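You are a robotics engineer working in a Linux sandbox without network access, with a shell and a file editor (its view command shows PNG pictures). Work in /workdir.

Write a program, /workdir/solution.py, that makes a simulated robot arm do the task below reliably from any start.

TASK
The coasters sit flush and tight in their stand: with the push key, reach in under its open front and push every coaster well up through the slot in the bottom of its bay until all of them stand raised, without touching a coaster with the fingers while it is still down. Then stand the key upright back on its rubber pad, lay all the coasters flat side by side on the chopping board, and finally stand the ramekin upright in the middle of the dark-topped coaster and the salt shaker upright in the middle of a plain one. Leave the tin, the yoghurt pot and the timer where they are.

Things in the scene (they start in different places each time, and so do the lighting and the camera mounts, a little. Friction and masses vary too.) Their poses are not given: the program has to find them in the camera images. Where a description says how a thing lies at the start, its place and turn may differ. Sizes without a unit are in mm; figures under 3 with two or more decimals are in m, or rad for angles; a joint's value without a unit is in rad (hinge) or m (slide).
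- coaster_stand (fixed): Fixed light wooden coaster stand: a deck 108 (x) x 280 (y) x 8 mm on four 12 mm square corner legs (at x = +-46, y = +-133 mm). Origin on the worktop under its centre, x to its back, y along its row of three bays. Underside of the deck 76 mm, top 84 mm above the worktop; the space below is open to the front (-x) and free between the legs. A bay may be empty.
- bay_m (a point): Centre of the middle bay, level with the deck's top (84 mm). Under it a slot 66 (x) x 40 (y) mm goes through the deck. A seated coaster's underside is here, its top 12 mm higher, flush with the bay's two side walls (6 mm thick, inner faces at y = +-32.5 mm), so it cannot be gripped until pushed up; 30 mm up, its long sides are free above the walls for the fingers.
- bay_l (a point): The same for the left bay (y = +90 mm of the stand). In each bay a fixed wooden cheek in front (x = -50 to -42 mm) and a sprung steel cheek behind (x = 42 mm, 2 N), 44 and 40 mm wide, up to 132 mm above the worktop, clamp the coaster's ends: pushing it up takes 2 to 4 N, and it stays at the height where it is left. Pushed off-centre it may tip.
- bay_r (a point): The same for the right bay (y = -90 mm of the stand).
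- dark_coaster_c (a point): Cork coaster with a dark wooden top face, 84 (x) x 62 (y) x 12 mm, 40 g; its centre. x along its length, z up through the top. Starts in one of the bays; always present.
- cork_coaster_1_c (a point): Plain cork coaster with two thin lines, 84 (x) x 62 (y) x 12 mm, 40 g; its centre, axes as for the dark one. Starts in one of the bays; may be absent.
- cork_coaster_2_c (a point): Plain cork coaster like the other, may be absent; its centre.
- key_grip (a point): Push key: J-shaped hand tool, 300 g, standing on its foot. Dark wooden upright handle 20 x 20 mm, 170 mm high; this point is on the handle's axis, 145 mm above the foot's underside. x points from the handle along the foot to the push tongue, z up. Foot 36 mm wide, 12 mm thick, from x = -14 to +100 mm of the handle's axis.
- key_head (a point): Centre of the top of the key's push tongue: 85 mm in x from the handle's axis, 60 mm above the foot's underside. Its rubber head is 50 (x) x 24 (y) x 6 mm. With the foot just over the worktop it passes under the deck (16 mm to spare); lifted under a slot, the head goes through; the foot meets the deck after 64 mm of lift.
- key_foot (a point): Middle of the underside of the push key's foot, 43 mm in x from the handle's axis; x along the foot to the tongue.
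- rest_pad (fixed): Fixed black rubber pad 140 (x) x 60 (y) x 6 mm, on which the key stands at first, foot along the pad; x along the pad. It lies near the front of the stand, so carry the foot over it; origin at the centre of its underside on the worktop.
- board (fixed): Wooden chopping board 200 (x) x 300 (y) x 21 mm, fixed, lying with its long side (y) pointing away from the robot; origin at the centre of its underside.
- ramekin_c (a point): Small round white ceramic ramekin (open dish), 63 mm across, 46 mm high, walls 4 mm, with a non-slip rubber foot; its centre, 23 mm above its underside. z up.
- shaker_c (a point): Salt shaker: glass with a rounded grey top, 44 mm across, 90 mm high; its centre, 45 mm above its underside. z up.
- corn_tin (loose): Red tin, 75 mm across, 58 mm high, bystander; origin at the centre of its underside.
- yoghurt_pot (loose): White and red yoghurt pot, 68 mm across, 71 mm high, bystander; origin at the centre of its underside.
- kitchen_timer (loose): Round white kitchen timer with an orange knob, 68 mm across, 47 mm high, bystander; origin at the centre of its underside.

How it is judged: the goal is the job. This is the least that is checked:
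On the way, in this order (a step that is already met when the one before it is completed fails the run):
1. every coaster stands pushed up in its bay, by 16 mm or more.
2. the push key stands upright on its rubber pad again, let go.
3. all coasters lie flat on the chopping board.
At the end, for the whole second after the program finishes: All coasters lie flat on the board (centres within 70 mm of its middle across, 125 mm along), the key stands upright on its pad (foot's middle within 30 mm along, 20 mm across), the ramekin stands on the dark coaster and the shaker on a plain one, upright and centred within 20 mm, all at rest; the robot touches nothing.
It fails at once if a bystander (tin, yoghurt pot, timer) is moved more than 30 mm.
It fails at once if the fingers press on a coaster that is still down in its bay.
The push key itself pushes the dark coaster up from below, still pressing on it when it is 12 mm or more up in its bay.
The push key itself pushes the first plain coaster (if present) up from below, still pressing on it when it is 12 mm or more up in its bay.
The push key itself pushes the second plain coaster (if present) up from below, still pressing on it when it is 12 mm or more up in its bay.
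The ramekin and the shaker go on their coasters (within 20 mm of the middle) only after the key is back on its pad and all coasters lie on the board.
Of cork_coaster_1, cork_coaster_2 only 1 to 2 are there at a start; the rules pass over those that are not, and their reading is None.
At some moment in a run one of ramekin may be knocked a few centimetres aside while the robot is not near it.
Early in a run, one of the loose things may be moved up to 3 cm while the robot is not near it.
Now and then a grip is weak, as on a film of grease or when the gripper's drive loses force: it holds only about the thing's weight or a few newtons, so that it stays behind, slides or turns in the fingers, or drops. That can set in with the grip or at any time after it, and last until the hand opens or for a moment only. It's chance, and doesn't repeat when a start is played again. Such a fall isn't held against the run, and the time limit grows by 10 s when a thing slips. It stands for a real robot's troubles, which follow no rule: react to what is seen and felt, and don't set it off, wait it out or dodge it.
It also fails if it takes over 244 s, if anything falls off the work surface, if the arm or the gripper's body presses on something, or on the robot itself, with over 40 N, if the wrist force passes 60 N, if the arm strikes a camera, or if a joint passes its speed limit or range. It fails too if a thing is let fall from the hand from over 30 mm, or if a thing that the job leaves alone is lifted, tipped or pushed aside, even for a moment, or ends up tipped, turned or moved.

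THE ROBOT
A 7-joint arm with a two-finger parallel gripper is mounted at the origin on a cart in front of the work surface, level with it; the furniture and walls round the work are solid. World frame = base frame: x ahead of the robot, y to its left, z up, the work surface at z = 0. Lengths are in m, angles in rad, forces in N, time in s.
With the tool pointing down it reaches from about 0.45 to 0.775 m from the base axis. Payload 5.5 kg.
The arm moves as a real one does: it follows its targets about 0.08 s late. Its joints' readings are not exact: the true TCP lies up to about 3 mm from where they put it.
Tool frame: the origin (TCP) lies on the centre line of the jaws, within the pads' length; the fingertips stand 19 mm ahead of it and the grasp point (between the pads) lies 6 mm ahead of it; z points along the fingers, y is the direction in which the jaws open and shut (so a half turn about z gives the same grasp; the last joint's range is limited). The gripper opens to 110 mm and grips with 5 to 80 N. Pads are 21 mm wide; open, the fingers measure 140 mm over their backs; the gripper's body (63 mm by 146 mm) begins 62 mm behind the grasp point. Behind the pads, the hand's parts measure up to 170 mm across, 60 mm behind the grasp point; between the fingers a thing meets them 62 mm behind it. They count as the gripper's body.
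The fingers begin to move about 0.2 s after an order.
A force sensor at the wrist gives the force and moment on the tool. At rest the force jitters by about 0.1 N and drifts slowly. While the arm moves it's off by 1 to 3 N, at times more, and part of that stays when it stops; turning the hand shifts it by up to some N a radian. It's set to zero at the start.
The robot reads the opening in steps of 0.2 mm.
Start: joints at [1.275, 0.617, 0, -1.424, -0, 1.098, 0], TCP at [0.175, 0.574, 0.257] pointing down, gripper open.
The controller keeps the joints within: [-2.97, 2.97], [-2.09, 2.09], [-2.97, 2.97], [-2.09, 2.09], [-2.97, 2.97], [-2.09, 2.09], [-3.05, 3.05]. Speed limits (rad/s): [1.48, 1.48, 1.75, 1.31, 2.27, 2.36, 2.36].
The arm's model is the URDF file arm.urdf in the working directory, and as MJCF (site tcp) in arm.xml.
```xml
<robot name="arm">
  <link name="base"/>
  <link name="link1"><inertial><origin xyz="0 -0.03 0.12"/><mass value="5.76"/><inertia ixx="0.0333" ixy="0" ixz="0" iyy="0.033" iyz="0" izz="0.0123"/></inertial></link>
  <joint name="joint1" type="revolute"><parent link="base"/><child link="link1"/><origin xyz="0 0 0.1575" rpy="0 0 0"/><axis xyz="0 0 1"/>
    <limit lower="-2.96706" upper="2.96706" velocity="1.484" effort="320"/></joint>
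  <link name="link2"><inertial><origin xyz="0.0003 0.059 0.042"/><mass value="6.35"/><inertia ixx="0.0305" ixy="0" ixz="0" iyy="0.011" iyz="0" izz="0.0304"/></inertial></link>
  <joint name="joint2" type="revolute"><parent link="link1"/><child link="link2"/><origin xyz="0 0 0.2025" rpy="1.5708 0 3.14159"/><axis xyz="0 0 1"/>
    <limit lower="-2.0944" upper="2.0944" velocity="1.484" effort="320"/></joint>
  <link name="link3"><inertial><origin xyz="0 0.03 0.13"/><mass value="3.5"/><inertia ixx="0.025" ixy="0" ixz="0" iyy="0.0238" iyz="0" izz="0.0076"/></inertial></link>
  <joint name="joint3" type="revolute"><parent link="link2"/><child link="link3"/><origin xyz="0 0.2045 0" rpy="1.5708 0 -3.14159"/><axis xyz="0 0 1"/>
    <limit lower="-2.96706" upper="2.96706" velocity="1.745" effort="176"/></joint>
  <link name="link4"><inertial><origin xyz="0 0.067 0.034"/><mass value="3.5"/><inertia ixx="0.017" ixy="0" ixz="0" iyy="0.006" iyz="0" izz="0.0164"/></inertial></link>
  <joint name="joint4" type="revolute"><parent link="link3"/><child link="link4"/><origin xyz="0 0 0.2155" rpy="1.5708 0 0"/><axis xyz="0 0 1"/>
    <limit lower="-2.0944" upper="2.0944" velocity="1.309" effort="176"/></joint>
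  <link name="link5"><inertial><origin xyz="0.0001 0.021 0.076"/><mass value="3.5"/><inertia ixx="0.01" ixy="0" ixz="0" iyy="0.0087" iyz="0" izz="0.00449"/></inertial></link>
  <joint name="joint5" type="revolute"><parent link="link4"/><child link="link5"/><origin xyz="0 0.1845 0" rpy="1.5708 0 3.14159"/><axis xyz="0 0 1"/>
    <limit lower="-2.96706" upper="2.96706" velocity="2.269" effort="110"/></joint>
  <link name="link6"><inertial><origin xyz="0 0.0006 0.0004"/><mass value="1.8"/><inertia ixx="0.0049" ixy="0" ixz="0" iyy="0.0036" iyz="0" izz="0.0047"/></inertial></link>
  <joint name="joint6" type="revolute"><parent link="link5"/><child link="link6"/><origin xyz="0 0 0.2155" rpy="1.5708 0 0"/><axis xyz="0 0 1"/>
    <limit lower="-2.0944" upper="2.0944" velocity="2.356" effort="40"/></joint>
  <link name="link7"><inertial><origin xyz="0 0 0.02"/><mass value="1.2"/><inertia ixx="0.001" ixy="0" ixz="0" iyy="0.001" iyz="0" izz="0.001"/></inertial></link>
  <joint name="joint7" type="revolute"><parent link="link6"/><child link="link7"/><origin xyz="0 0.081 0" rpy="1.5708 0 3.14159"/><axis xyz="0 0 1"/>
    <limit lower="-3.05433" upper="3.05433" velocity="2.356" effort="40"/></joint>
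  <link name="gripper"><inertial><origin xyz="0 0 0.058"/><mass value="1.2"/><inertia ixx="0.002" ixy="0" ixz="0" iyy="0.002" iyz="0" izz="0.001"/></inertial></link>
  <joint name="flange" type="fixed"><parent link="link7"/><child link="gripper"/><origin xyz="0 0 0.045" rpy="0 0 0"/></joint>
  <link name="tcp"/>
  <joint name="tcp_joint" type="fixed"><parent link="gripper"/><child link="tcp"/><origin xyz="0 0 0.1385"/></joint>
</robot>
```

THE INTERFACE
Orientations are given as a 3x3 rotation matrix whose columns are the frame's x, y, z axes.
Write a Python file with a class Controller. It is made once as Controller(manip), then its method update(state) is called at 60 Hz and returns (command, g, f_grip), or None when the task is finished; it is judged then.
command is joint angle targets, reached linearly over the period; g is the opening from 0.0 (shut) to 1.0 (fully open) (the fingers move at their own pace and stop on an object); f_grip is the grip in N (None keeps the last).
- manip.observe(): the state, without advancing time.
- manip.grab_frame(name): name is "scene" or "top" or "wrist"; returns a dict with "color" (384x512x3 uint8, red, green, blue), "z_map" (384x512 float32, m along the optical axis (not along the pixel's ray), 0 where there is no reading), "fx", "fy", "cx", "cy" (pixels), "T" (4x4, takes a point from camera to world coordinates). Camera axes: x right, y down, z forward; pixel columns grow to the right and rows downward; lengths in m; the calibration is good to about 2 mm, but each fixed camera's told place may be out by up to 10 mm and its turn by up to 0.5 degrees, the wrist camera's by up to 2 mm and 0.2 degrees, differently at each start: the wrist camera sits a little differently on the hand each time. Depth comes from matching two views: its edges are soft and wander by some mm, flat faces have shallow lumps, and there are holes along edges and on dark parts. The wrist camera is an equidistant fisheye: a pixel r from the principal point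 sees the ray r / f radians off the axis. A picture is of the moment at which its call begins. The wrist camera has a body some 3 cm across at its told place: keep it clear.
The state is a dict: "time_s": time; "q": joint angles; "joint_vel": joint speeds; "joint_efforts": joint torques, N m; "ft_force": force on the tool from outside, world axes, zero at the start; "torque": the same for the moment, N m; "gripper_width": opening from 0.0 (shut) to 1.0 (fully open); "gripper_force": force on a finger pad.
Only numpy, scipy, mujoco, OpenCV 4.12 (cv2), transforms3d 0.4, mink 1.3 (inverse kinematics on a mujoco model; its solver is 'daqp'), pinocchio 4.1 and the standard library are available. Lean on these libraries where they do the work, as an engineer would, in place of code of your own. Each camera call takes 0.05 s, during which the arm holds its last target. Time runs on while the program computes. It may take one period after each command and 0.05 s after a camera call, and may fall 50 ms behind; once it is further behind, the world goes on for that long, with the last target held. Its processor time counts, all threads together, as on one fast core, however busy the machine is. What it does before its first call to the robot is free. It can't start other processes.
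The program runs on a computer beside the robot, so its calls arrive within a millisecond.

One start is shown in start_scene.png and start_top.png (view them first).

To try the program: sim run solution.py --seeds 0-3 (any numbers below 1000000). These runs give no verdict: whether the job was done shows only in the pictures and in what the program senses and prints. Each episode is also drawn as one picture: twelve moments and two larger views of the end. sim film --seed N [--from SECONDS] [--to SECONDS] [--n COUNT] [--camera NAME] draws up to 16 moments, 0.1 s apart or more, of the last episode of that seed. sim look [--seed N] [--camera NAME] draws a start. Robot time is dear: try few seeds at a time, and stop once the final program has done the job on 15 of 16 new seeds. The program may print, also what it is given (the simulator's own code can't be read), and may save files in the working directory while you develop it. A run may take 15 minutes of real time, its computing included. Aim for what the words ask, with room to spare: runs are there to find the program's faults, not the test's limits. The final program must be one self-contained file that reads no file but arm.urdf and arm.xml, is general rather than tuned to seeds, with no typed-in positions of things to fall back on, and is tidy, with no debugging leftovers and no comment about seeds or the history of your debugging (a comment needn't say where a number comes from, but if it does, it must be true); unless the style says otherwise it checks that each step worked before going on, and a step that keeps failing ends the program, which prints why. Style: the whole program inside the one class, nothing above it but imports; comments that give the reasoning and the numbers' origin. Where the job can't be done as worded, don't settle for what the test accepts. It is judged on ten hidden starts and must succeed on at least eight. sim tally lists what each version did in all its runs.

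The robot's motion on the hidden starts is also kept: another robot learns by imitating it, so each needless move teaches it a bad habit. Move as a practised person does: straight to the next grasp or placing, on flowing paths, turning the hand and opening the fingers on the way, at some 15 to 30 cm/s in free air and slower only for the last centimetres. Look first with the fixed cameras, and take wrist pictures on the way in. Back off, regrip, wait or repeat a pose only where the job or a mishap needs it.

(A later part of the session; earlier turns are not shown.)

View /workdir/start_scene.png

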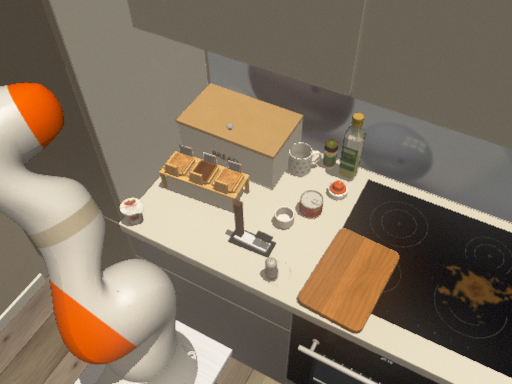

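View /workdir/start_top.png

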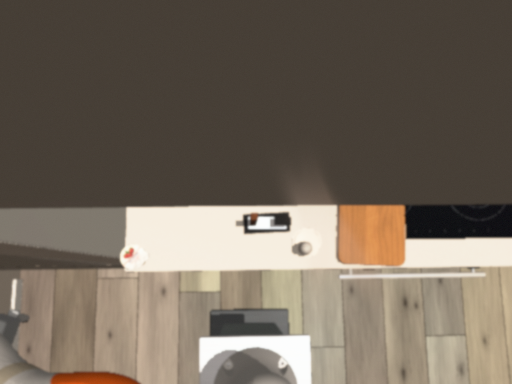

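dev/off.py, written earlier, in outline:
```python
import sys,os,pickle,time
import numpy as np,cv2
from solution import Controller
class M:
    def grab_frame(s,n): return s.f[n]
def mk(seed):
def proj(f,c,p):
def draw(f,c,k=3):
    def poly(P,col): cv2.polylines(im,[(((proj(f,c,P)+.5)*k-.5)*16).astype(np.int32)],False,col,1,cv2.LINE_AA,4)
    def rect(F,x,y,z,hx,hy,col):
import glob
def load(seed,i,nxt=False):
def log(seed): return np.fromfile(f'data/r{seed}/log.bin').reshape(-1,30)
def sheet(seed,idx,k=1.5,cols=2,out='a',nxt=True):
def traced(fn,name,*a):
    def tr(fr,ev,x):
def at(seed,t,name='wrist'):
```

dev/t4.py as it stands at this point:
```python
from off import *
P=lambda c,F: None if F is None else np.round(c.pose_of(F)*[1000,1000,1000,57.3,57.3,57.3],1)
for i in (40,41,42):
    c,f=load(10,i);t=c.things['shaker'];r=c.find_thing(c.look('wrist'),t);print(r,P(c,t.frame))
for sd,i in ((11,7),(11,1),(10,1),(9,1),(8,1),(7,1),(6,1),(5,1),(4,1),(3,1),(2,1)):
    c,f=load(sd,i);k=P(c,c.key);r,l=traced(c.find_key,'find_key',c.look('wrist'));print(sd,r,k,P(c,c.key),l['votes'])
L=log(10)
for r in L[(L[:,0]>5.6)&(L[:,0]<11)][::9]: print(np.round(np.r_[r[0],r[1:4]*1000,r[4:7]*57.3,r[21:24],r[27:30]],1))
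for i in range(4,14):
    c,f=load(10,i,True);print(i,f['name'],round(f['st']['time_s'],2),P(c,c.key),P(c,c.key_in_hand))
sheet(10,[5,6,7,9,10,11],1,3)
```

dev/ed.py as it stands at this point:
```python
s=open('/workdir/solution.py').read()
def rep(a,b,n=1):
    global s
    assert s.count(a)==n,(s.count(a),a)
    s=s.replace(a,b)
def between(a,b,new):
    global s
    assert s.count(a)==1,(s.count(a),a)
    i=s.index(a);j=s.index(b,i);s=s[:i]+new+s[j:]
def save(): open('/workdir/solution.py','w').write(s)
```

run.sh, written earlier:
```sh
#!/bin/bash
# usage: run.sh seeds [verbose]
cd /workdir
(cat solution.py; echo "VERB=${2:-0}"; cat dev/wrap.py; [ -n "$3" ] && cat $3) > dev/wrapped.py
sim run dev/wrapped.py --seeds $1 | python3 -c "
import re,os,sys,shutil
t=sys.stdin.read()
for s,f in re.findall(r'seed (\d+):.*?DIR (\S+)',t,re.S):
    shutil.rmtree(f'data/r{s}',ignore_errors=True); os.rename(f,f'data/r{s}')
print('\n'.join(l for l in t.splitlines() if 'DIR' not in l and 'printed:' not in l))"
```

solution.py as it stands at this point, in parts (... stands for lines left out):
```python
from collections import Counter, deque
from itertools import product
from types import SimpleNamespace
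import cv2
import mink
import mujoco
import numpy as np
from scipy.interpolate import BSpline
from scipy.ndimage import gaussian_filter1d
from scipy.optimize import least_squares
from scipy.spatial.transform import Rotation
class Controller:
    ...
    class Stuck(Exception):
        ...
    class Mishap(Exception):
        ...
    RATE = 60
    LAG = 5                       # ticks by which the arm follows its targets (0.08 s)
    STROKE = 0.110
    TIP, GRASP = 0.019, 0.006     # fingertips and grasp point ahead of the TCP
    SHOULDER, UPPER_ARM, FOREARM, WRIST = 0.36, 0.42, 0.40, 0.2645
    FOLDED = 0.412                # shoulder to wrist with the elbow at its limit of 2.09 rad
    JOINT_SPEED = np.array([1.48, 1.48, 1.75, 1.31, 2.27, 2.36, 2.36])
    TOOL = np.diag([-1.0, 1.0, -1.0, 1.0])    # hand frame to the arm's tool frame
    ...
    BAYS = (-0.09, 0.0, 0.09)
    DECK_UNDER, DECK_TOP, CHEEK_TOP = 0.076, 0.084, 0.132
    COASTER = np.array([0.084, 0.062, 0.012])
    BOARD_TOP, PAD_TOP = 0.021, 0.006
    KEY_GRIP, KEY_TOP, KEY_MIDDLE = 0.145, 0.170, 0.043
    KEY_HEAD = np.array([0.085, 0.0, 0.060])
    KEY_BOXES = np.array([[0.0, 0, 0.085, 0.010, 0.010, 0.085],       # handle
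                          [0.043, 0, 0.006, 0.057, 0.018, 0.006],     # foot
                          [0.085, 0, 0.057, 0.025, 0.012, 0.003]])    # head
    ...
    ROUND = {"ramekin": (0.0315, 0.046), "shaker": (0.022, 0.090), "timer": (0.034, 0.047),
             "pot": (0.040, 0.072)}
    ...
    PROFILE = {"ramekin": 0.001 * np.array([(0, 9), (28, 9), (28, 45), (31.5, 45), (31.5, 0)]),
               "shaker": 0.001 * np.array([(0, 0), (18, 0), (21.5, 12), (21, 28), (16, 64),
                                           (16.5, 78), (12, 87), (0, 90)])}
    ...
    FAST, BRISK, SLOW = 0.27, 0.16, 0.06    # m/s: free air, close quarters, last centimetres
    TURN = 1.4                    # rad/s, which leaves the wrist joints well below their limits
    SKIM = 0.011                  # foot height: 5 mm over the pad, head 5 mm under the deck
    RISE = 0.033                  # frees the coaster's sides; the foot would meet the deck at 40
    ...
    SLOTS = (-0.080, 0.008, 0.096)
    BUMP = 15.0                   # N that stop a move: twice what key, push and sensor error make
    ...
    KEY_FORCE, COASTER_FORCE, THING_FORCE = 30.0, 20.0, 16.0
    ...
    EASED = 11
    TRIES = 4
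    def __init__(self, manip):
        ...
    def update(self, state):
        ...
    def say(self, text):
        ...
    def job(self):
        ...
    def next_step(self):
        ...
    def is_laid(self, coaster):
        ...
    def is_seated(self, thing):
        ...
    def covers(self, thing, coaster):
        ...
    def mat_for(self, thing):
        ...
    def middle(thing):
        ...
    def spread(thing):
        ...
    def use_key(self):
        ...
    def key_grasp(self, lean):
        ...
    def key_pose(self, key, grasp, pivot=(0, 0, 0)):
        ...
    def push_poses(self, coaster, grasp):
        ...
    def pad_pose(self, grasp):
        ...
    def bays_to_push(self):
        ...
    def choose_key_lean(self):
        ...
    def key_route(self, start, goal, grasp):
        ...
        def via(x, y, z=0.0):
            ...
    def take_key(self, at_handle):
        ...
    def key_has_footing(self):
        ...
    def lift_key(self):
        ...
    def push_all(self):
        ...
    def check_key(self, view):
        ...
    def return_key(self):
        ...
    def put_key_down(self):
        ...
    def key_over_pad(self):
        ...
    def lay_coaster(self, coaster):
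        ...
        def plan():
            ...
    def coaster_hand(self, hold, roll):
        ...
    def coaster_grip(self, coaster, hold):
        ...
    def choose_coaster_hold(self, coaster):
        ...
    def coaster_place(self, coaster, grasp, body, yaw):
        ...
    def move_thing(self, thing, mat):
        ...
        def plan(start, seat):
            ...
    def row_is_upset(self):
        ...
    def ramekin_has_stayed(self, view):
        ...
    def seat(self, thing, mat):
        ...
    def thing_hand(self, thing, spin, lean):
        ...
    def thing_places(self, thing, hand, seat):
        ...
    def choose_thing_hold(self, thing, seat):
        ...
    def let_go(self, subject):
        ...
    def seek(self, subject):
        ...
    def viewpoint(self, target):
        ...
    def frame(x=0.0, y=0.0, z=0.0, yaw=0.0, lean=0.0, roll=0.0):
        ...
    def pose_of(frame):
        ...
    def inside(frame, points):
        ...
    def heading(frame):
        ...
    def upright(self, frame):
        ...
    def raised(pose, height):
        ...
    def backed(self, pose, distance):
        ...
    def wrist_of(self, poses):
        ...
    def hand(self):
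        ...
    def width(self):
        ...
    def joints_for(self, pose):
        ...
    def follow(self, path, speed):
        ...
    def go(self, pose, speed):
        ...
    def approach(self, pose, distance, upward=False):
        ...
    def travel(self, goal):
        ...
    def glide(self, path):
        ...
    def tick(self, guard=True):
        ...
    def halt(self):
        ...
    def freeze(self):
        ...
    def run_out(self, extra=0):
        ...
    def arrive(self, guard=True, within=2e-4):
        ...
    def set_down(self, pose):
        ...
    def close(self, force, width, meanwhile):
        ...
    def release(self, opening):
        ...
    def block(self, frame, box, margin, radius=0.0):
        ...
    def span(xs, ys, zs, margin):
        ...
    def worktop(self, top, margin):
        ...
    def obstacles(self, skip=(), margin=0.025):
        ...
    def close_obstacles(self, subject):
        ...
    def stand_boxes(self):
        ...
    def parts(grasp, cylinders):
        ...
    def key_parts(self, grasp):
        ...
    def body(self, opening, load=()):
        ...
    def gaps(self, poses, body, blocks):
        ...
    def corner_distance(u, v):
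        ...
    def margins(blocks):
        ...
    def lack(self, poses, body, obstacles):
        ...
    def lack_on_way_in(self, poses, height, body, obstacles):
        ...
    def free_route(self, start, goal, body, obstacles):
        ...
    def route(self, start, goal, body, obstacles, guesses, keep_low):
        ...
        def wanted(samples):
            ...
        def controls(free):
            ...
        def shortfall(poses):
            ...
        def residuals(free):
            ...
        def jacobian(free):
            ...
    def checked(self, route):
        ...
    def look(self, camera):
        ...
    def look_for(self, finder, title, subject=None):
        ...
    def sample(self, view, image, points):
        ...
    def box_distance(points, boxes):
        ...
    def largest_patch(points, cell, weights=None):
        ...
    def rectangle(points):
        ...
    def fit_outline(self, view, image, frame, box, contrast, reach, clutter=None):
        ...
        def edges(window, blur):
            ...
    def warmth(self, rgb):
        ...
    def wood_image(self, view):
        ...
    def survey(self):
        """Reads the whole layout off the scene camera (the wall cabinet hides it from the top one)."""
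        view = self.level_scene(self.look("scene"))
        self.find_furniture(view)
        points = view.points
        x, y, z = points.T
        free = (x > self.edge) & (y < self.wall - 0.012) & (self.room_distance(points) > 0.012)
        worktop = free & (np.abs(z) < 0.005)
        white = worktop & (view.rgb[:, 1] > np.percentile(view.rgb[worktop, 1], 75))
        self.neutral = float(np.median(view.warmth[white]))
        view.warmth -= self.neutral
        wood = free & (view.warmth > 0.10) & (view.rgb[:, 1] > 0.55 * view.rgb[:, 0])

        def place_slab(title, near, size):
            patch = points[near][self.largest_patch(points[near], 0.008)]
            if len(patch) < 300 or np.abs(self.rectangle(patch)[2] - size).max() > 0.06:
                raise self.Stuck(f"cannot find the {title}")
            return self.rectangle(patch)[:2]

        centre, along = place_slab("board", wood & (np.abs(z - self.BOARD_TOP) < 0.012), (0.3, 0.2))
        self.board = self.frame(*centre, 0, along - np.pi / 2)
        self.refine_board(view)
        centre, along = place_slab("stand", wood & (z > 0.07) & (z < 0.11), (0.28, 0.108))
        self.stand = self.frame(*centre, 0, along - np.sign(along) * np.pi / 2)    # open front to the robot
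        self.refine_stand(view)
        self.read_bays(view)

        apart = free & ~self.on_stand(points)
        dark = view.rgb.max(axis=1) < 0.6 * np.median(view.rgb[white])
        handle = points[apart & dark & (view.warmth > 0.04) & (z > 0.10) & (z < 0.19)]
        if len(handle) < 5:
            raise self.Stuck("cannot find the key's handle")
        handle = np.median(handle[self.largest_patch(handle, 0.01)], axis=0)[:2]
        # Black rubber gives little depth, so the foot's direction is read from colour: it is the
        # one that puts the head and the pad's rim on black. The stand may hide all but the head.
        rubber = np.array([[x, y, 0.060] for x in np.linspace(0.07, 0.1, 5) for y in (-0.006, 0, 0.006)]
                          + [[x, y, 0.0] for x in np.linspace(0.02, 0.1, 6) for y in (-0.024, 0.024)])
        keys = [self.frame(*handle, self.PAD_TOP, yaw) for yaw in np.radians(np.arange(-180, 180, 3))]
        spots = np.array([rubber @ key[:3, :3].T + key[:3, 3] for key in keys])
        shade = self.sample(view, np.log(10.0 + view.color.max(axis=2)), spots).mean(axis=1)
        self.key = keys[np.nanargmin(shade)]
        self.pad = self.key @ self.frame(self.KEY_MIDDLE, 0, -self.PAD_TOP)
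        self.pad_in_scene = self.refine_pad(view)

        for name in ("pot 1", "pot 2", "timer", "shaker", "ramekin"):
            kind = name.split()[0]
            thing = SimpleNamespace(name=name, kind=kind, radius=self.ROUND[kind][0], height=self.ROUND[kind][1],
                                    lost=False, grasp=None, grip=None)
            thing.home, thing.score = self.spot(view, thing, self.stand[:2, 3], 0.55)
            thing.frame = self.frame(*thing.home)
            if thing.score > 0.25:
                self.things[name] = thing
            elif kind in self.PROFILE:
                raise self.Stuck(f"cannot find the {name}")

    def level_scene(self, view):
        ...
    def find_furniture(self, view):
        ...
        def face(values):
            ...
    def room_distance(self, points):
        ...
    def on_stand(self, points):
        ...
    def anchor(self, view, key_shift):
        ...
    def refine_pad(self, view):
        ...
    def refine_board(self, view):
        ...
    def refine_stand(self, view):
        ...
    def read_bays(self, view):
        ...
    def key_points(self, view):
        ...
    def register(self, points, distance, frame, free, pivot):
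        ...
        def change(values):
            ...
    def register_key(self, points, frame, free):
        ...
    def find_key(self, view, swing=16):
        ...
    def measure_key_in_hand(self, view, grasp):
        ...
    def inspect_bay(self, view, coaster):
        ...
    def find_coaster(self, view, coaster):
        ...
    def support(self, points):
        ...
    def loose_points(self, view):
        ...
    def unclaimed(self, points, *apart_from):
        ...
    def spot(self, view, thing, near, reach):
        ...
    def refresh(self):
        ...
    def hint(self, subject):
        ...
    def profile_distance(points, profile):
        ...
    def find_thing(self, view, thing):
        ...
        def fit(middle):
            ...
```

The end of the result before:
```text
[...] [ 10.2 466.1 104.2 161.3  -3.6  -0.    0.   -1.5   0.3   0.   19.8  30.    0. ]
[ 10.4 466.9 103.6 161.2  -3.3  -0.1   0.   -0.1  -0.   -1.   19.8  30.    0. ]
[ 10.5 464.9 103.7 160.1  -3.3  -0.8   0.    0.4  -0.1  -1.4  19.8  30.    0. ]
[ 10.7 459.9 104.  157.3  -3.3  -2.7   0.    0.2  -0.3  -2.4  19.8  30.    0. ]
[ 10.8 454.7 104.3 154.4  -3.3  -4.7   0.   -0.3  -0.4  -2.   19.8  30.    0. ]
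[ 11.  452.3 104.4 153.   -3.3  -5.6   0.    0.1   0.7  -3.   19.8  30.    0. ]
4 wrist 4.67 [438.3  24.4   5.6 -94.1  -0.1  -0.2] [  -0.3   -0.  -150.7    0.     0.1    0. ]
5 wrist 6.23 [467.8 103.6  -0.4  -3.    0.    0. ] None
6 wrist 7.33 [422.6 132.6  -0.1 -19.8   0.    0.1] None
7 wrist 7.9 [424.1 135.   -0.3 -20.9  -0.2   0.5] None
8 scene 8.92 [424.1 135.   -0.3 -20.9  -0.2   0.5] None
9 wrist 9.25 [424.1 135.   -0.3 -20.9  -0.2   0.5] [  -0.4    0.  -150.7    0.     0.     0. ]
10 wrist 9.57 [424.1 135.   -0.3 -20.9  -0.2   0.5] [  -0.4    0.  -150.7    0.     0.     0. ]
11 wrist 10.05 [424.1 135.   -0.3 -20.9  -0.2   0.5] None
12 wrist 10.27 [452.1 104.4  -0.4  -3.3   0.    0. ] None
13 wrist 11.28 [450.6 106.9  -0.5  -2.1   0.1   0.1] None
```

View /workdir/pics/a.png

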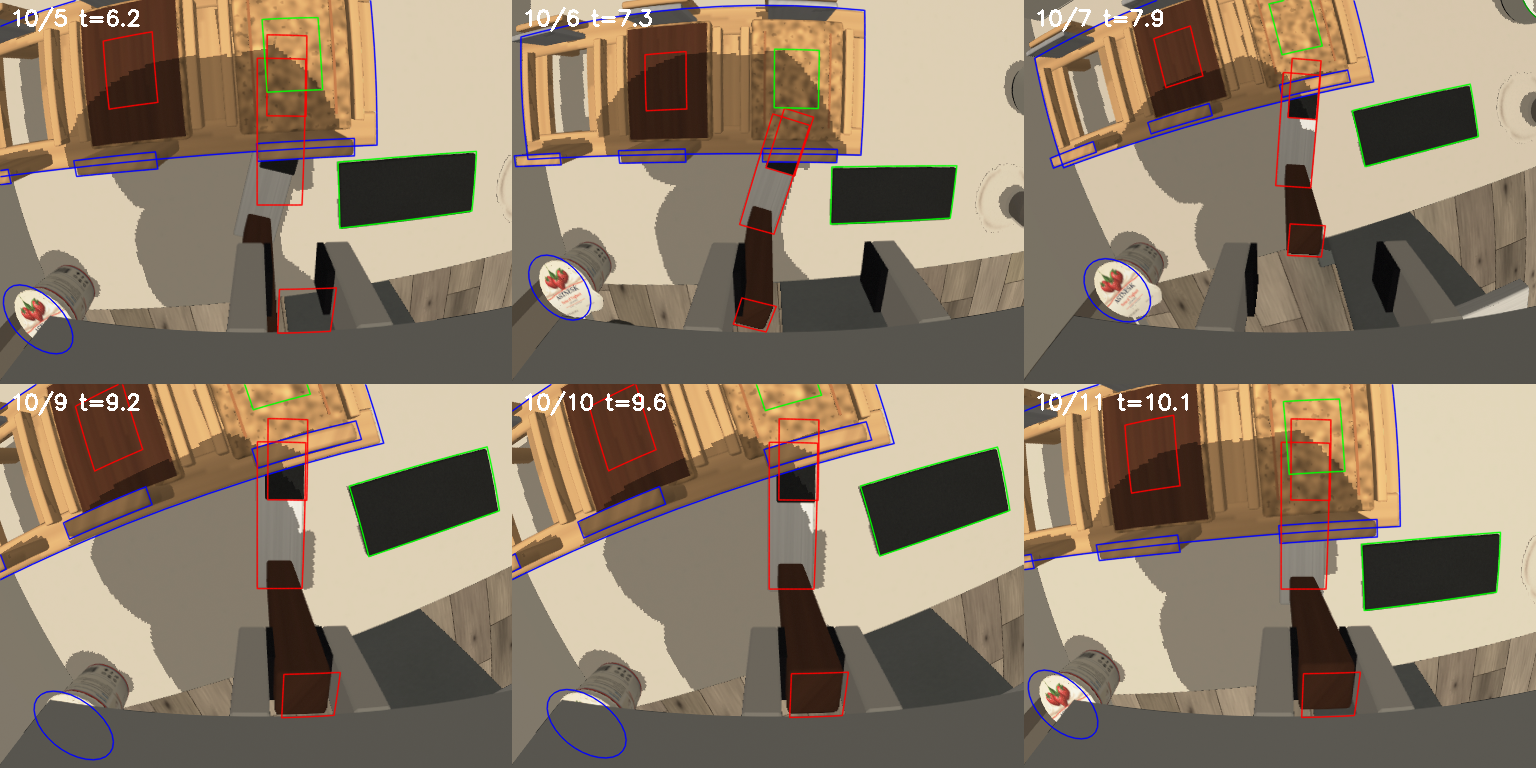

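```bash
cd /workdir/dev && cat > t4.py <<'E'
from off import *
for sd in range(0,12):
    n=len(glob.glob(f'data/r{sd}/f*'))
    a,_=load(sd,1);b,_=load(sd,2);z,_=load(sd,n-1)
    d=lambda x,y:np.round((y-x)[:2,3]*1000)
    print(sd,'key',d(a.key,b.key),'pad',d(a.pad,b.pad),'stand',d(a.stand,z.stand),'board',d(a.board,z.board),'applied',d(a.things['timer'].frame,b.things['timer'].frame))
E
python3 t4.py
```

```text
0 key [13. 11.] pad [8. 4.] stand [6. 3.] board [11.  5.] applied [8. 4.]
Traceback (most recent call last):
  File "/workdir/dev/t4.py", line 6, in <module>
    print(sd,'key',d(a.key,b.key),'pad',d(a.pad,b.pad),'stand',d(a.stand,z.stand),'board',d(a.board,z.board),'applied',d(a.things['timer'].frame,b.things['timer'].frame))
                                                                                                                         ^^^^^^^^^^^^^^^^^^^^^^^
AttributeError: 'types.SimpleNamespace' object has no attribute 'frame'. Did you mean: 'name'?
```

```bash
cd /workdir/dev && sed -i 's/range(0,12)/range(2,12)/' t4.py && python3 t4.py
```

```text
2 key [22. -2.] pad [24. -7.] stand [18. -8.] board [17. -6.] applied [22. -2.]
3 key [ 17. -10.] pad [ 12. -13.] stand [ 14. -13.] board [ 13. -15.] applied [ 12. -13.]
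4 key [18. -4.] pad [ 15. -11.] stand [ 17. -13.] board [ 13. -11.] applied [ 15. -11.]
5 key [ 7. -6.] pad [  1. -12.] stand [  5. -13.] board [  0. -11.] applied [  1. -12.]
6 key [14. -9.] pad [  8. -13.] stand [  9. -14.] board [  6. -12.] applied [  8. -13.]
7 key [21. -1.] pad [17. -4.] stand [18. -3.] board [20. -2.] applied [17. -4.]
8 key [ 6. -7.] pad [  2. -10.] stand [ 1. -7.] board [-0. -9.] applied [  2. -10.]
9 key [28. -4.] pad [19. -8.] stand [21. -7.] board [24. -8.] applied [19. -8.]
10 key [15.  1.] pad [10. -2.] stand [ 7. -4.] board [11. -6.] applied [10. -2.]
11 key [17. -4.] pad [14. -2.] stand [ 13. -11.] board [17. -4.] applied [17. -4.]
```

```bash
cd /workdir && cat > dev/e1.py <<'E'
from ed import *
rep('''        handle = np.median(handle[self.largest_patch(handle, 0.01)], axis=0)[:2]
''','''        handle = np.median(handle[self.largest_patch(handle, 0.01)], axis=0)[:2]
        sight = handle - view.frame[:2, 3]
        handle += 0.006 * sight / np.linalg.norm(sight)    # only its near faces are seen
''')
save()
E
cd dev && python3 e1.py; (echo "PLAN={'key':[1.3,1.6],'coaster':[0.75],'shaker':[0.8]};DUR={}"; cat inj_base.py) > inj1.py; cd ..; dev/run.sh 11-12 0 dev/inj1.py
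```

```text
seed 11: stopped at 9.57 s: the force at the wrist passed 60 N (9.57 s, 0.23 s of it while the program computed)
  peaks (forces smoothed over 0.04 s; joint_speed as a share of its limit): {'wrist_N': 69.68, 'joint_speed': 0.63}
       5.6 INJECT drop key at [483.  16. 161.]
       5.8 s  key: it has slipped by 10 mm
       9.1 s  dark coaster of the right bay is up by 32 mm
       9.2 INJECT drop key at [514. -10. 207.]
       9.5 s  key: the hand met something (45 N)
seed 12: ran (70.22 s, 0.33 s of it while the program computed)
  peaks (forces smoothed over 0.04 s; joint_speed as a share of its limit): {'wrist_N': 37.18, 'joint_speed': 0.76}
       6.2 INJECT drop key at [425.  48. 163.]
       7.0 s  key: it has slipped by 12 mm
      10.4 s  dark coaster of the right bay is up by 31 mm
      10.5 INJECT drop key at [505.  73. 209.]
      11.1 s  key: the hand met something (54 N)
      15.5 s  key: it has slipped by 4 mm
      17.2 s  the ramekin has moved by 41 mm
      19.1 s  plain coaster of the middle bay is up by 32 mm
      21.4 s  plain coaster of the left bay is up by 31 mm
      25.7 s  key is back on its pad
      28.8 INJECT drop coaster at [597. -20. 177.]
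      29.3 s  lay the dark coaster of the right bay: it has slipped out of the fingers
      35.7 s  dark coaster of the right bay lies on the board
      43.2 s  plain coaster of the middle bay lies on the board
      51.4 s  plain coaster of the left bay lies on the board
      56.8 s  ramekin stands on the dark coaster of the right bay
      60.2 INJECT drop shaker at [ 427. -215.  149.]
      60.8 s  set the shaker: it has slipped out of the fingers
      68.9 s  giving up: cannot find the shaker
seed 11 drawn, picture: /workdir/pics/film_52_11.png
seed 12 drawn, picture: /workdir/pics/film_52_12.png
2 run
```

```bash
cd /workdir && cat > dev/t4.py <<'E'
from off import *
for sd,a,b in((11,9.0,10),(12,10.4,12.4)):
  L=log(sd)
  for r in L[(L[:,0]>a)&(L[:,0]<b)][::2]: print(np.round(np.r_[r[0],r[1:4]*1000,r[4:7]*57.3,r[21:24],r[27:30]],2))
n=len(glob.glob('data/r12/f*'));i=at(12,61)
sheet(12,[at(12,12),at(12,15.5),at(12,30)]+list(range(i,n))[:6],1.0,3)
E
cd dev && python3 t4.py; cd ..;  sim film --seed 12 --from 60.2 --to 63.2 --n 16
```

View /workdir/pics/a.png

```text
[  9.01 513.9   -9.73 207.53   6.42   0.03  -0.    -0.73  -0.47  -3.49  19.81  29.98   0.  ]
[  9.04 513.9   -9.73 207.92   6.42   0.03  -0.    -1.28  -0.53  -3.3   19.81  29.98   0.  ]
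[  9.07 513.9   -9.73 208.07   6.42   0.03  -0.    -0.74  -0.23  -3.62  19.81  29.98   0.  ]
[  9.16 513.9   -9.73 207.99   6.42   0.03  -0.    -0.34  -0.36  -4.27  19.81  29.98   0.  ]
[  9.19 513.9   -9.73 207.64   6.42   0.03  -0.    -0.24  -0.23  -4.06  19.81  29.98   0.  ]
[  9.22 513.9   -9.73 206.96   6.42   0.03  -0.    -0.71  -0.35  -3.25  19.81  30.     0.  ]
[  9.26 513.9   -9.73 205.82   6.42   0.03  -0.    -0.15   0.04  -2.41  19.81  30.     0.  ]
[  9.29 513.9   -9.73 204.19   6.42   0.03  -0.    -0.12   0.17  -2.14  19.81  30.     0.  ]
[  9.32 513.9   -9.73 202.05   6.42   0.03  -0.    -0.1    0.55  -1.64  19.81  30.     0.  ]
[  9.36 513.9   -9.73 199.4    6.42   0.03  -0.    -0.3    0.23  -2.11  19.81  30.     0.  ]
[  9.39 513.9   -9.73 196.31   6.42   0.03  -0.    -0.1    0.39  -2.3   19.81  30.     0.  ]
[  9.43 513.9   -9.73 192.89   6.42   0.03  -0.    -0.53   0.44  -1.75  19.81  30.     0.  ]
[  9.46 513.9   -9.73 189.3    6.42   0.03  -0.     0.25   0.31   1.08  19.81  30.     0.  ]
[  9.49 513.9   -9.73 185.72   6.42   0.03  -0.     0.47   0.51   0.08  19.81  30.     0.  ]
[  9.52 513.9   -9.73 182.29   6.42   0.03  -0.    -0.09  -0.21  -0.73  19.81  30.     0.  ]
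[  9.56 513.9   -9.73 189.31   6.42   0.03  -0.     2.74  -0.49 109.57  19.81  30.     0.  ]
[ 10.42 504.57  72.69 208.81  -3.1   -0.07   0.    -0.63   0.13  -3.48  19.81  29.99   0.  ]
[ 10.5  504.57  72.69 208.72  -3.1   -0.07   0.    -0.31   0.3   -4.26  19.81  29.99   0.  ]
[ 10.53 504.57  72.69 208.37  -3.1   -0.07   0.    -0.14   0.17  -4.16  19.81  30.     0.  ]
[ 10.57 504.57  72.69 207.69  -3.1   -0.07   0.    -0.4    0.31  -3.29  19.81  30.     0.  ]
[ 10.6  504.57  72.69 206.55  -3.1   -0.07   0.    -0.26   0.14  -2.25  19.81  30.     0.  ]
[ 10.63 504.57  72.69 204.92  -3.1   -0.07   0.    -0.37   0.04  -2.24  19.81  30.     0.  ]
[ 10.67 504.57  72.69 202.78  -3.1   -0.07   0.    -0.24   0.12  -1.51  19.81  30.     0.  ]
[ 10.7  504.57  72.69 200.13  -3.1   -0.07   0.    -0.18   0.18  -1.26  19.81  30.     0.  ]
[ 10.73 504.57  72.69 197.04  -3.1   -0.07   0.    -0.53  -0.43  -1.33  19.81  30.     0.  ]
[ 10.77 504.57  72.69 193.62  -3.1   -0.07   0.     0.02  -0.32   1.09  19.81  30.     0.  ]
[ 10.8  504.57  72.69 190.03  -3.1   -0.07   0.     0.39  -0.24   1.25  19.81  30.     0.  ]
[ 10.83 504.57  72.69 186.45  -3.1   -0.07   0.     1.08   0.57   0.96  19.81  30.     0.  ]
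[ 10.87 504.57  72.69 183.02  -3.1   -0.07   0.    -0.16   0.78   0.32  19.81  30.     0.  ]
[ 10.9  504.57  72.69 179.82  -3.1   -0.07   0.    -0.63   0.84  -0.1   19.81  30.     0.  ]
[ 10.93 504.57  72.69 176.88  -3.1   -0.07   0.    -0.34   0.68  -0.58  19.81  30.     0.  ]
[ 10.97 504.57  72.69 174.2   -3.1   -0.07   0.     1.21   0.6    0.31  19.81  30.     0.  ]
[ 11.   504.58  72.77 171.8   -3.1   -0.07   0.     0.67  -0.14   0.72  19.81  30.     0.  ]
[ 11.03 504.59  73.09 169.71  -3.1   -0.07   0.     0.14   0.06  -0.15  19.81  30.     0.  ]
[ 11.07 504.63  73.79 167.93  -3.1   -0.07   0.    -0.14  -0.27   0.36  19.81  30.     0.  ]
[ 11.1  504.58  72.77 171.8   -3.1   -0.07   0.   -10.19  -6.06  56.61  19.61  30.     0.  ]
[ 11.13 504.57  72.77 171.85  -3.1   -0.07   0.    -5.66  -2.12  27.66  19.61  30.     0.  ]
[ 11.17 504.54  72.75 171.98  -3.1   -0.07   0.     0.29  -0.26  -2.79  19.61  29.98   0.  ]
[ 11.2  504.51  72.73 172.2   -3.1   -0.07   0.     0.01  -0.16  -2.56  19.61  29.98   0.  ]
[ 11.23 504.45  72.7  172.51  -3.1   -0.07   0.    -0.15   0.15  -2.48  19.61  29.98   0.  ]
[ 11.27 504.38  72.66 172.88  -3.1   -0.07   0.    -0.13   0.27  -2.78  19.61  29.98   0.  ]
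[ 11.3  504.31  72.61 173.27  -3.1   -0.07   0.    -0.21   0.37  -3.31  19.61  29.98   0.  ]
[ 11.33 504.24  72.57 173.66  -3.1   -0.07   0.    -0.46   0.41  -3.19  19.61  29.98   0.  ]
[ 11.37 504.18  72.53 174.03  -3.1   -0.07   0.    -0.53   0.45  -3.    19.61  29.98   0.  ]
[ 11.4  504.12  72.5  174.33  -3.1   -0.07   0.    -0.55   0.64  -2.98  19.61  29.98   0.  ]
[ 11.43 504.08  72.48 174.55  -3.1   -0.07   0.    -0.01   0.1   -2.33  19.61  29.98   0.  ]
[ 11.52 504.08  72.46 174.68  -3.1   -0.07   0.    -0.02   0.06  -2.17  19.61  29.98   0.  ]
[ 11.55 504.16  72.45 174.73  -3.1   -0.04   0.    -0.     0.35  -2.76  19.61  29.98   0.  ]
[ 11.58 504.35  72.44 174.74  -3.1    0.03   0.    -0.37   0.29  -2.55  19.61  29.98   0.  ]
[ 11.62 504.7   72.42 174.74  -3.1    0.15   0.    -0.56   0.05  -2.15  19.61  29.98   0.  ]
[ 11.65 505.24  72.39 174.75  -3.1    0.33   0.    -0.49   0.11  -2.69  19.61  29.98   0.  ]
[ 11.68 505.98  72.35 174.75  -3.1    0.58   0.    -0.91   0.73  -2.71  19.61  29.98   0.  ]
[ 11.72 506.91  72.3  174.76  -3.1    0.89   0.    -0.81   0.64  -2.48  19.61  29.98   0.  ]
[ 11.75 508.03  72.24 174.77  -3.1    1.27   0.    -1.5    0.69  -2.79  19.61  29.98   0.  ]
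[ 11.78 509.31  72.17 174.78  -3.1    1.7    0.    -1.1    0.52  -3.12  19.61  29.98   0.  ]
[ 11.82 510.69  72.1  174.79  -3.1    2.17   0.    -1.17   0.22  -3.23  19.61  29.98   0.  ]
[ 11.85 512.14  72.02 174.8   -3.1    2.65   0.    -1.27   0.36  -2.83  19.61  29.98   0.  ]
[ 11.88 513.61  71.94 174.82  -3.1    3.15   0.    -0.83   0.57  -1.42  19.61  29.98   0.  ]
[ 11.92 515.08  71.86 174.83  -3.1    3.65   0.    -0.5    0.76  -0.08  19.61  29.98   0.  ]
[ 11.95 516.55  71.78 174.84  -3.1    4.14   0.    -1.49   0.36   1.23  19.61  29.99   0.  ]
[ 11.98 518.02  71.7  174.85  -3.1    4.64   0.    -1.11  -0.23   2.25  19.61  29.99   0.  ]
[ 12.02 515.08  71.86 174.84  -3.1    3.65   0.   -21.81  -1.4   16.78  19.61  30.05  55.  ]
[ 12.05 515.08  71.86 174.87  -3.1    3.65   0.   -19.57  -0.34  23.37  19.61  30.05  55.  ]
[ 12.08 515.08  71.86 174.91  -3.1    3.65   0.   -11.36  -0.56  11.81  19.61  30.02  55.  ]
[ 12.12 515.08  71.86 174.96  -3.1    3.65   0.    -6.31  -0.08   5.42  19.61  30.01  55.  ]
[ 12.15 515.08  71.86 175.03  -3.1    3.65   0.    -3.44  -0.47   2.16  19.61  30.    55.  ]
[ 12.18 515.08  71.86 175.09  -3.1    3.65   0.    -2.33  -0.06   0.43  19.61  29.99  55.  ]
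[ 12.22 515.08  71.86 175.16  -3.1    3.65   0.     0.02  -0.02  -0.14  21.18   0.    55.  ]
[ 12.25 515.08  71.86 175.22  -3.1    3.64   0.    -0.45  -0.04  -0.13  28.63   0.    55.  ]
[ 12.33 515.11  71.86 175.21  -3.09   3.64   0.    -0.2    0.1    0.06  49.62   0.    55.  ]
[ 12.37 515.18  71.86 175.07  -3.04   3.61   0.    -0.2    0.2   -0.06  52.36   0.    55.  ]
picture: /workdir/pics/part_5_12.png
```

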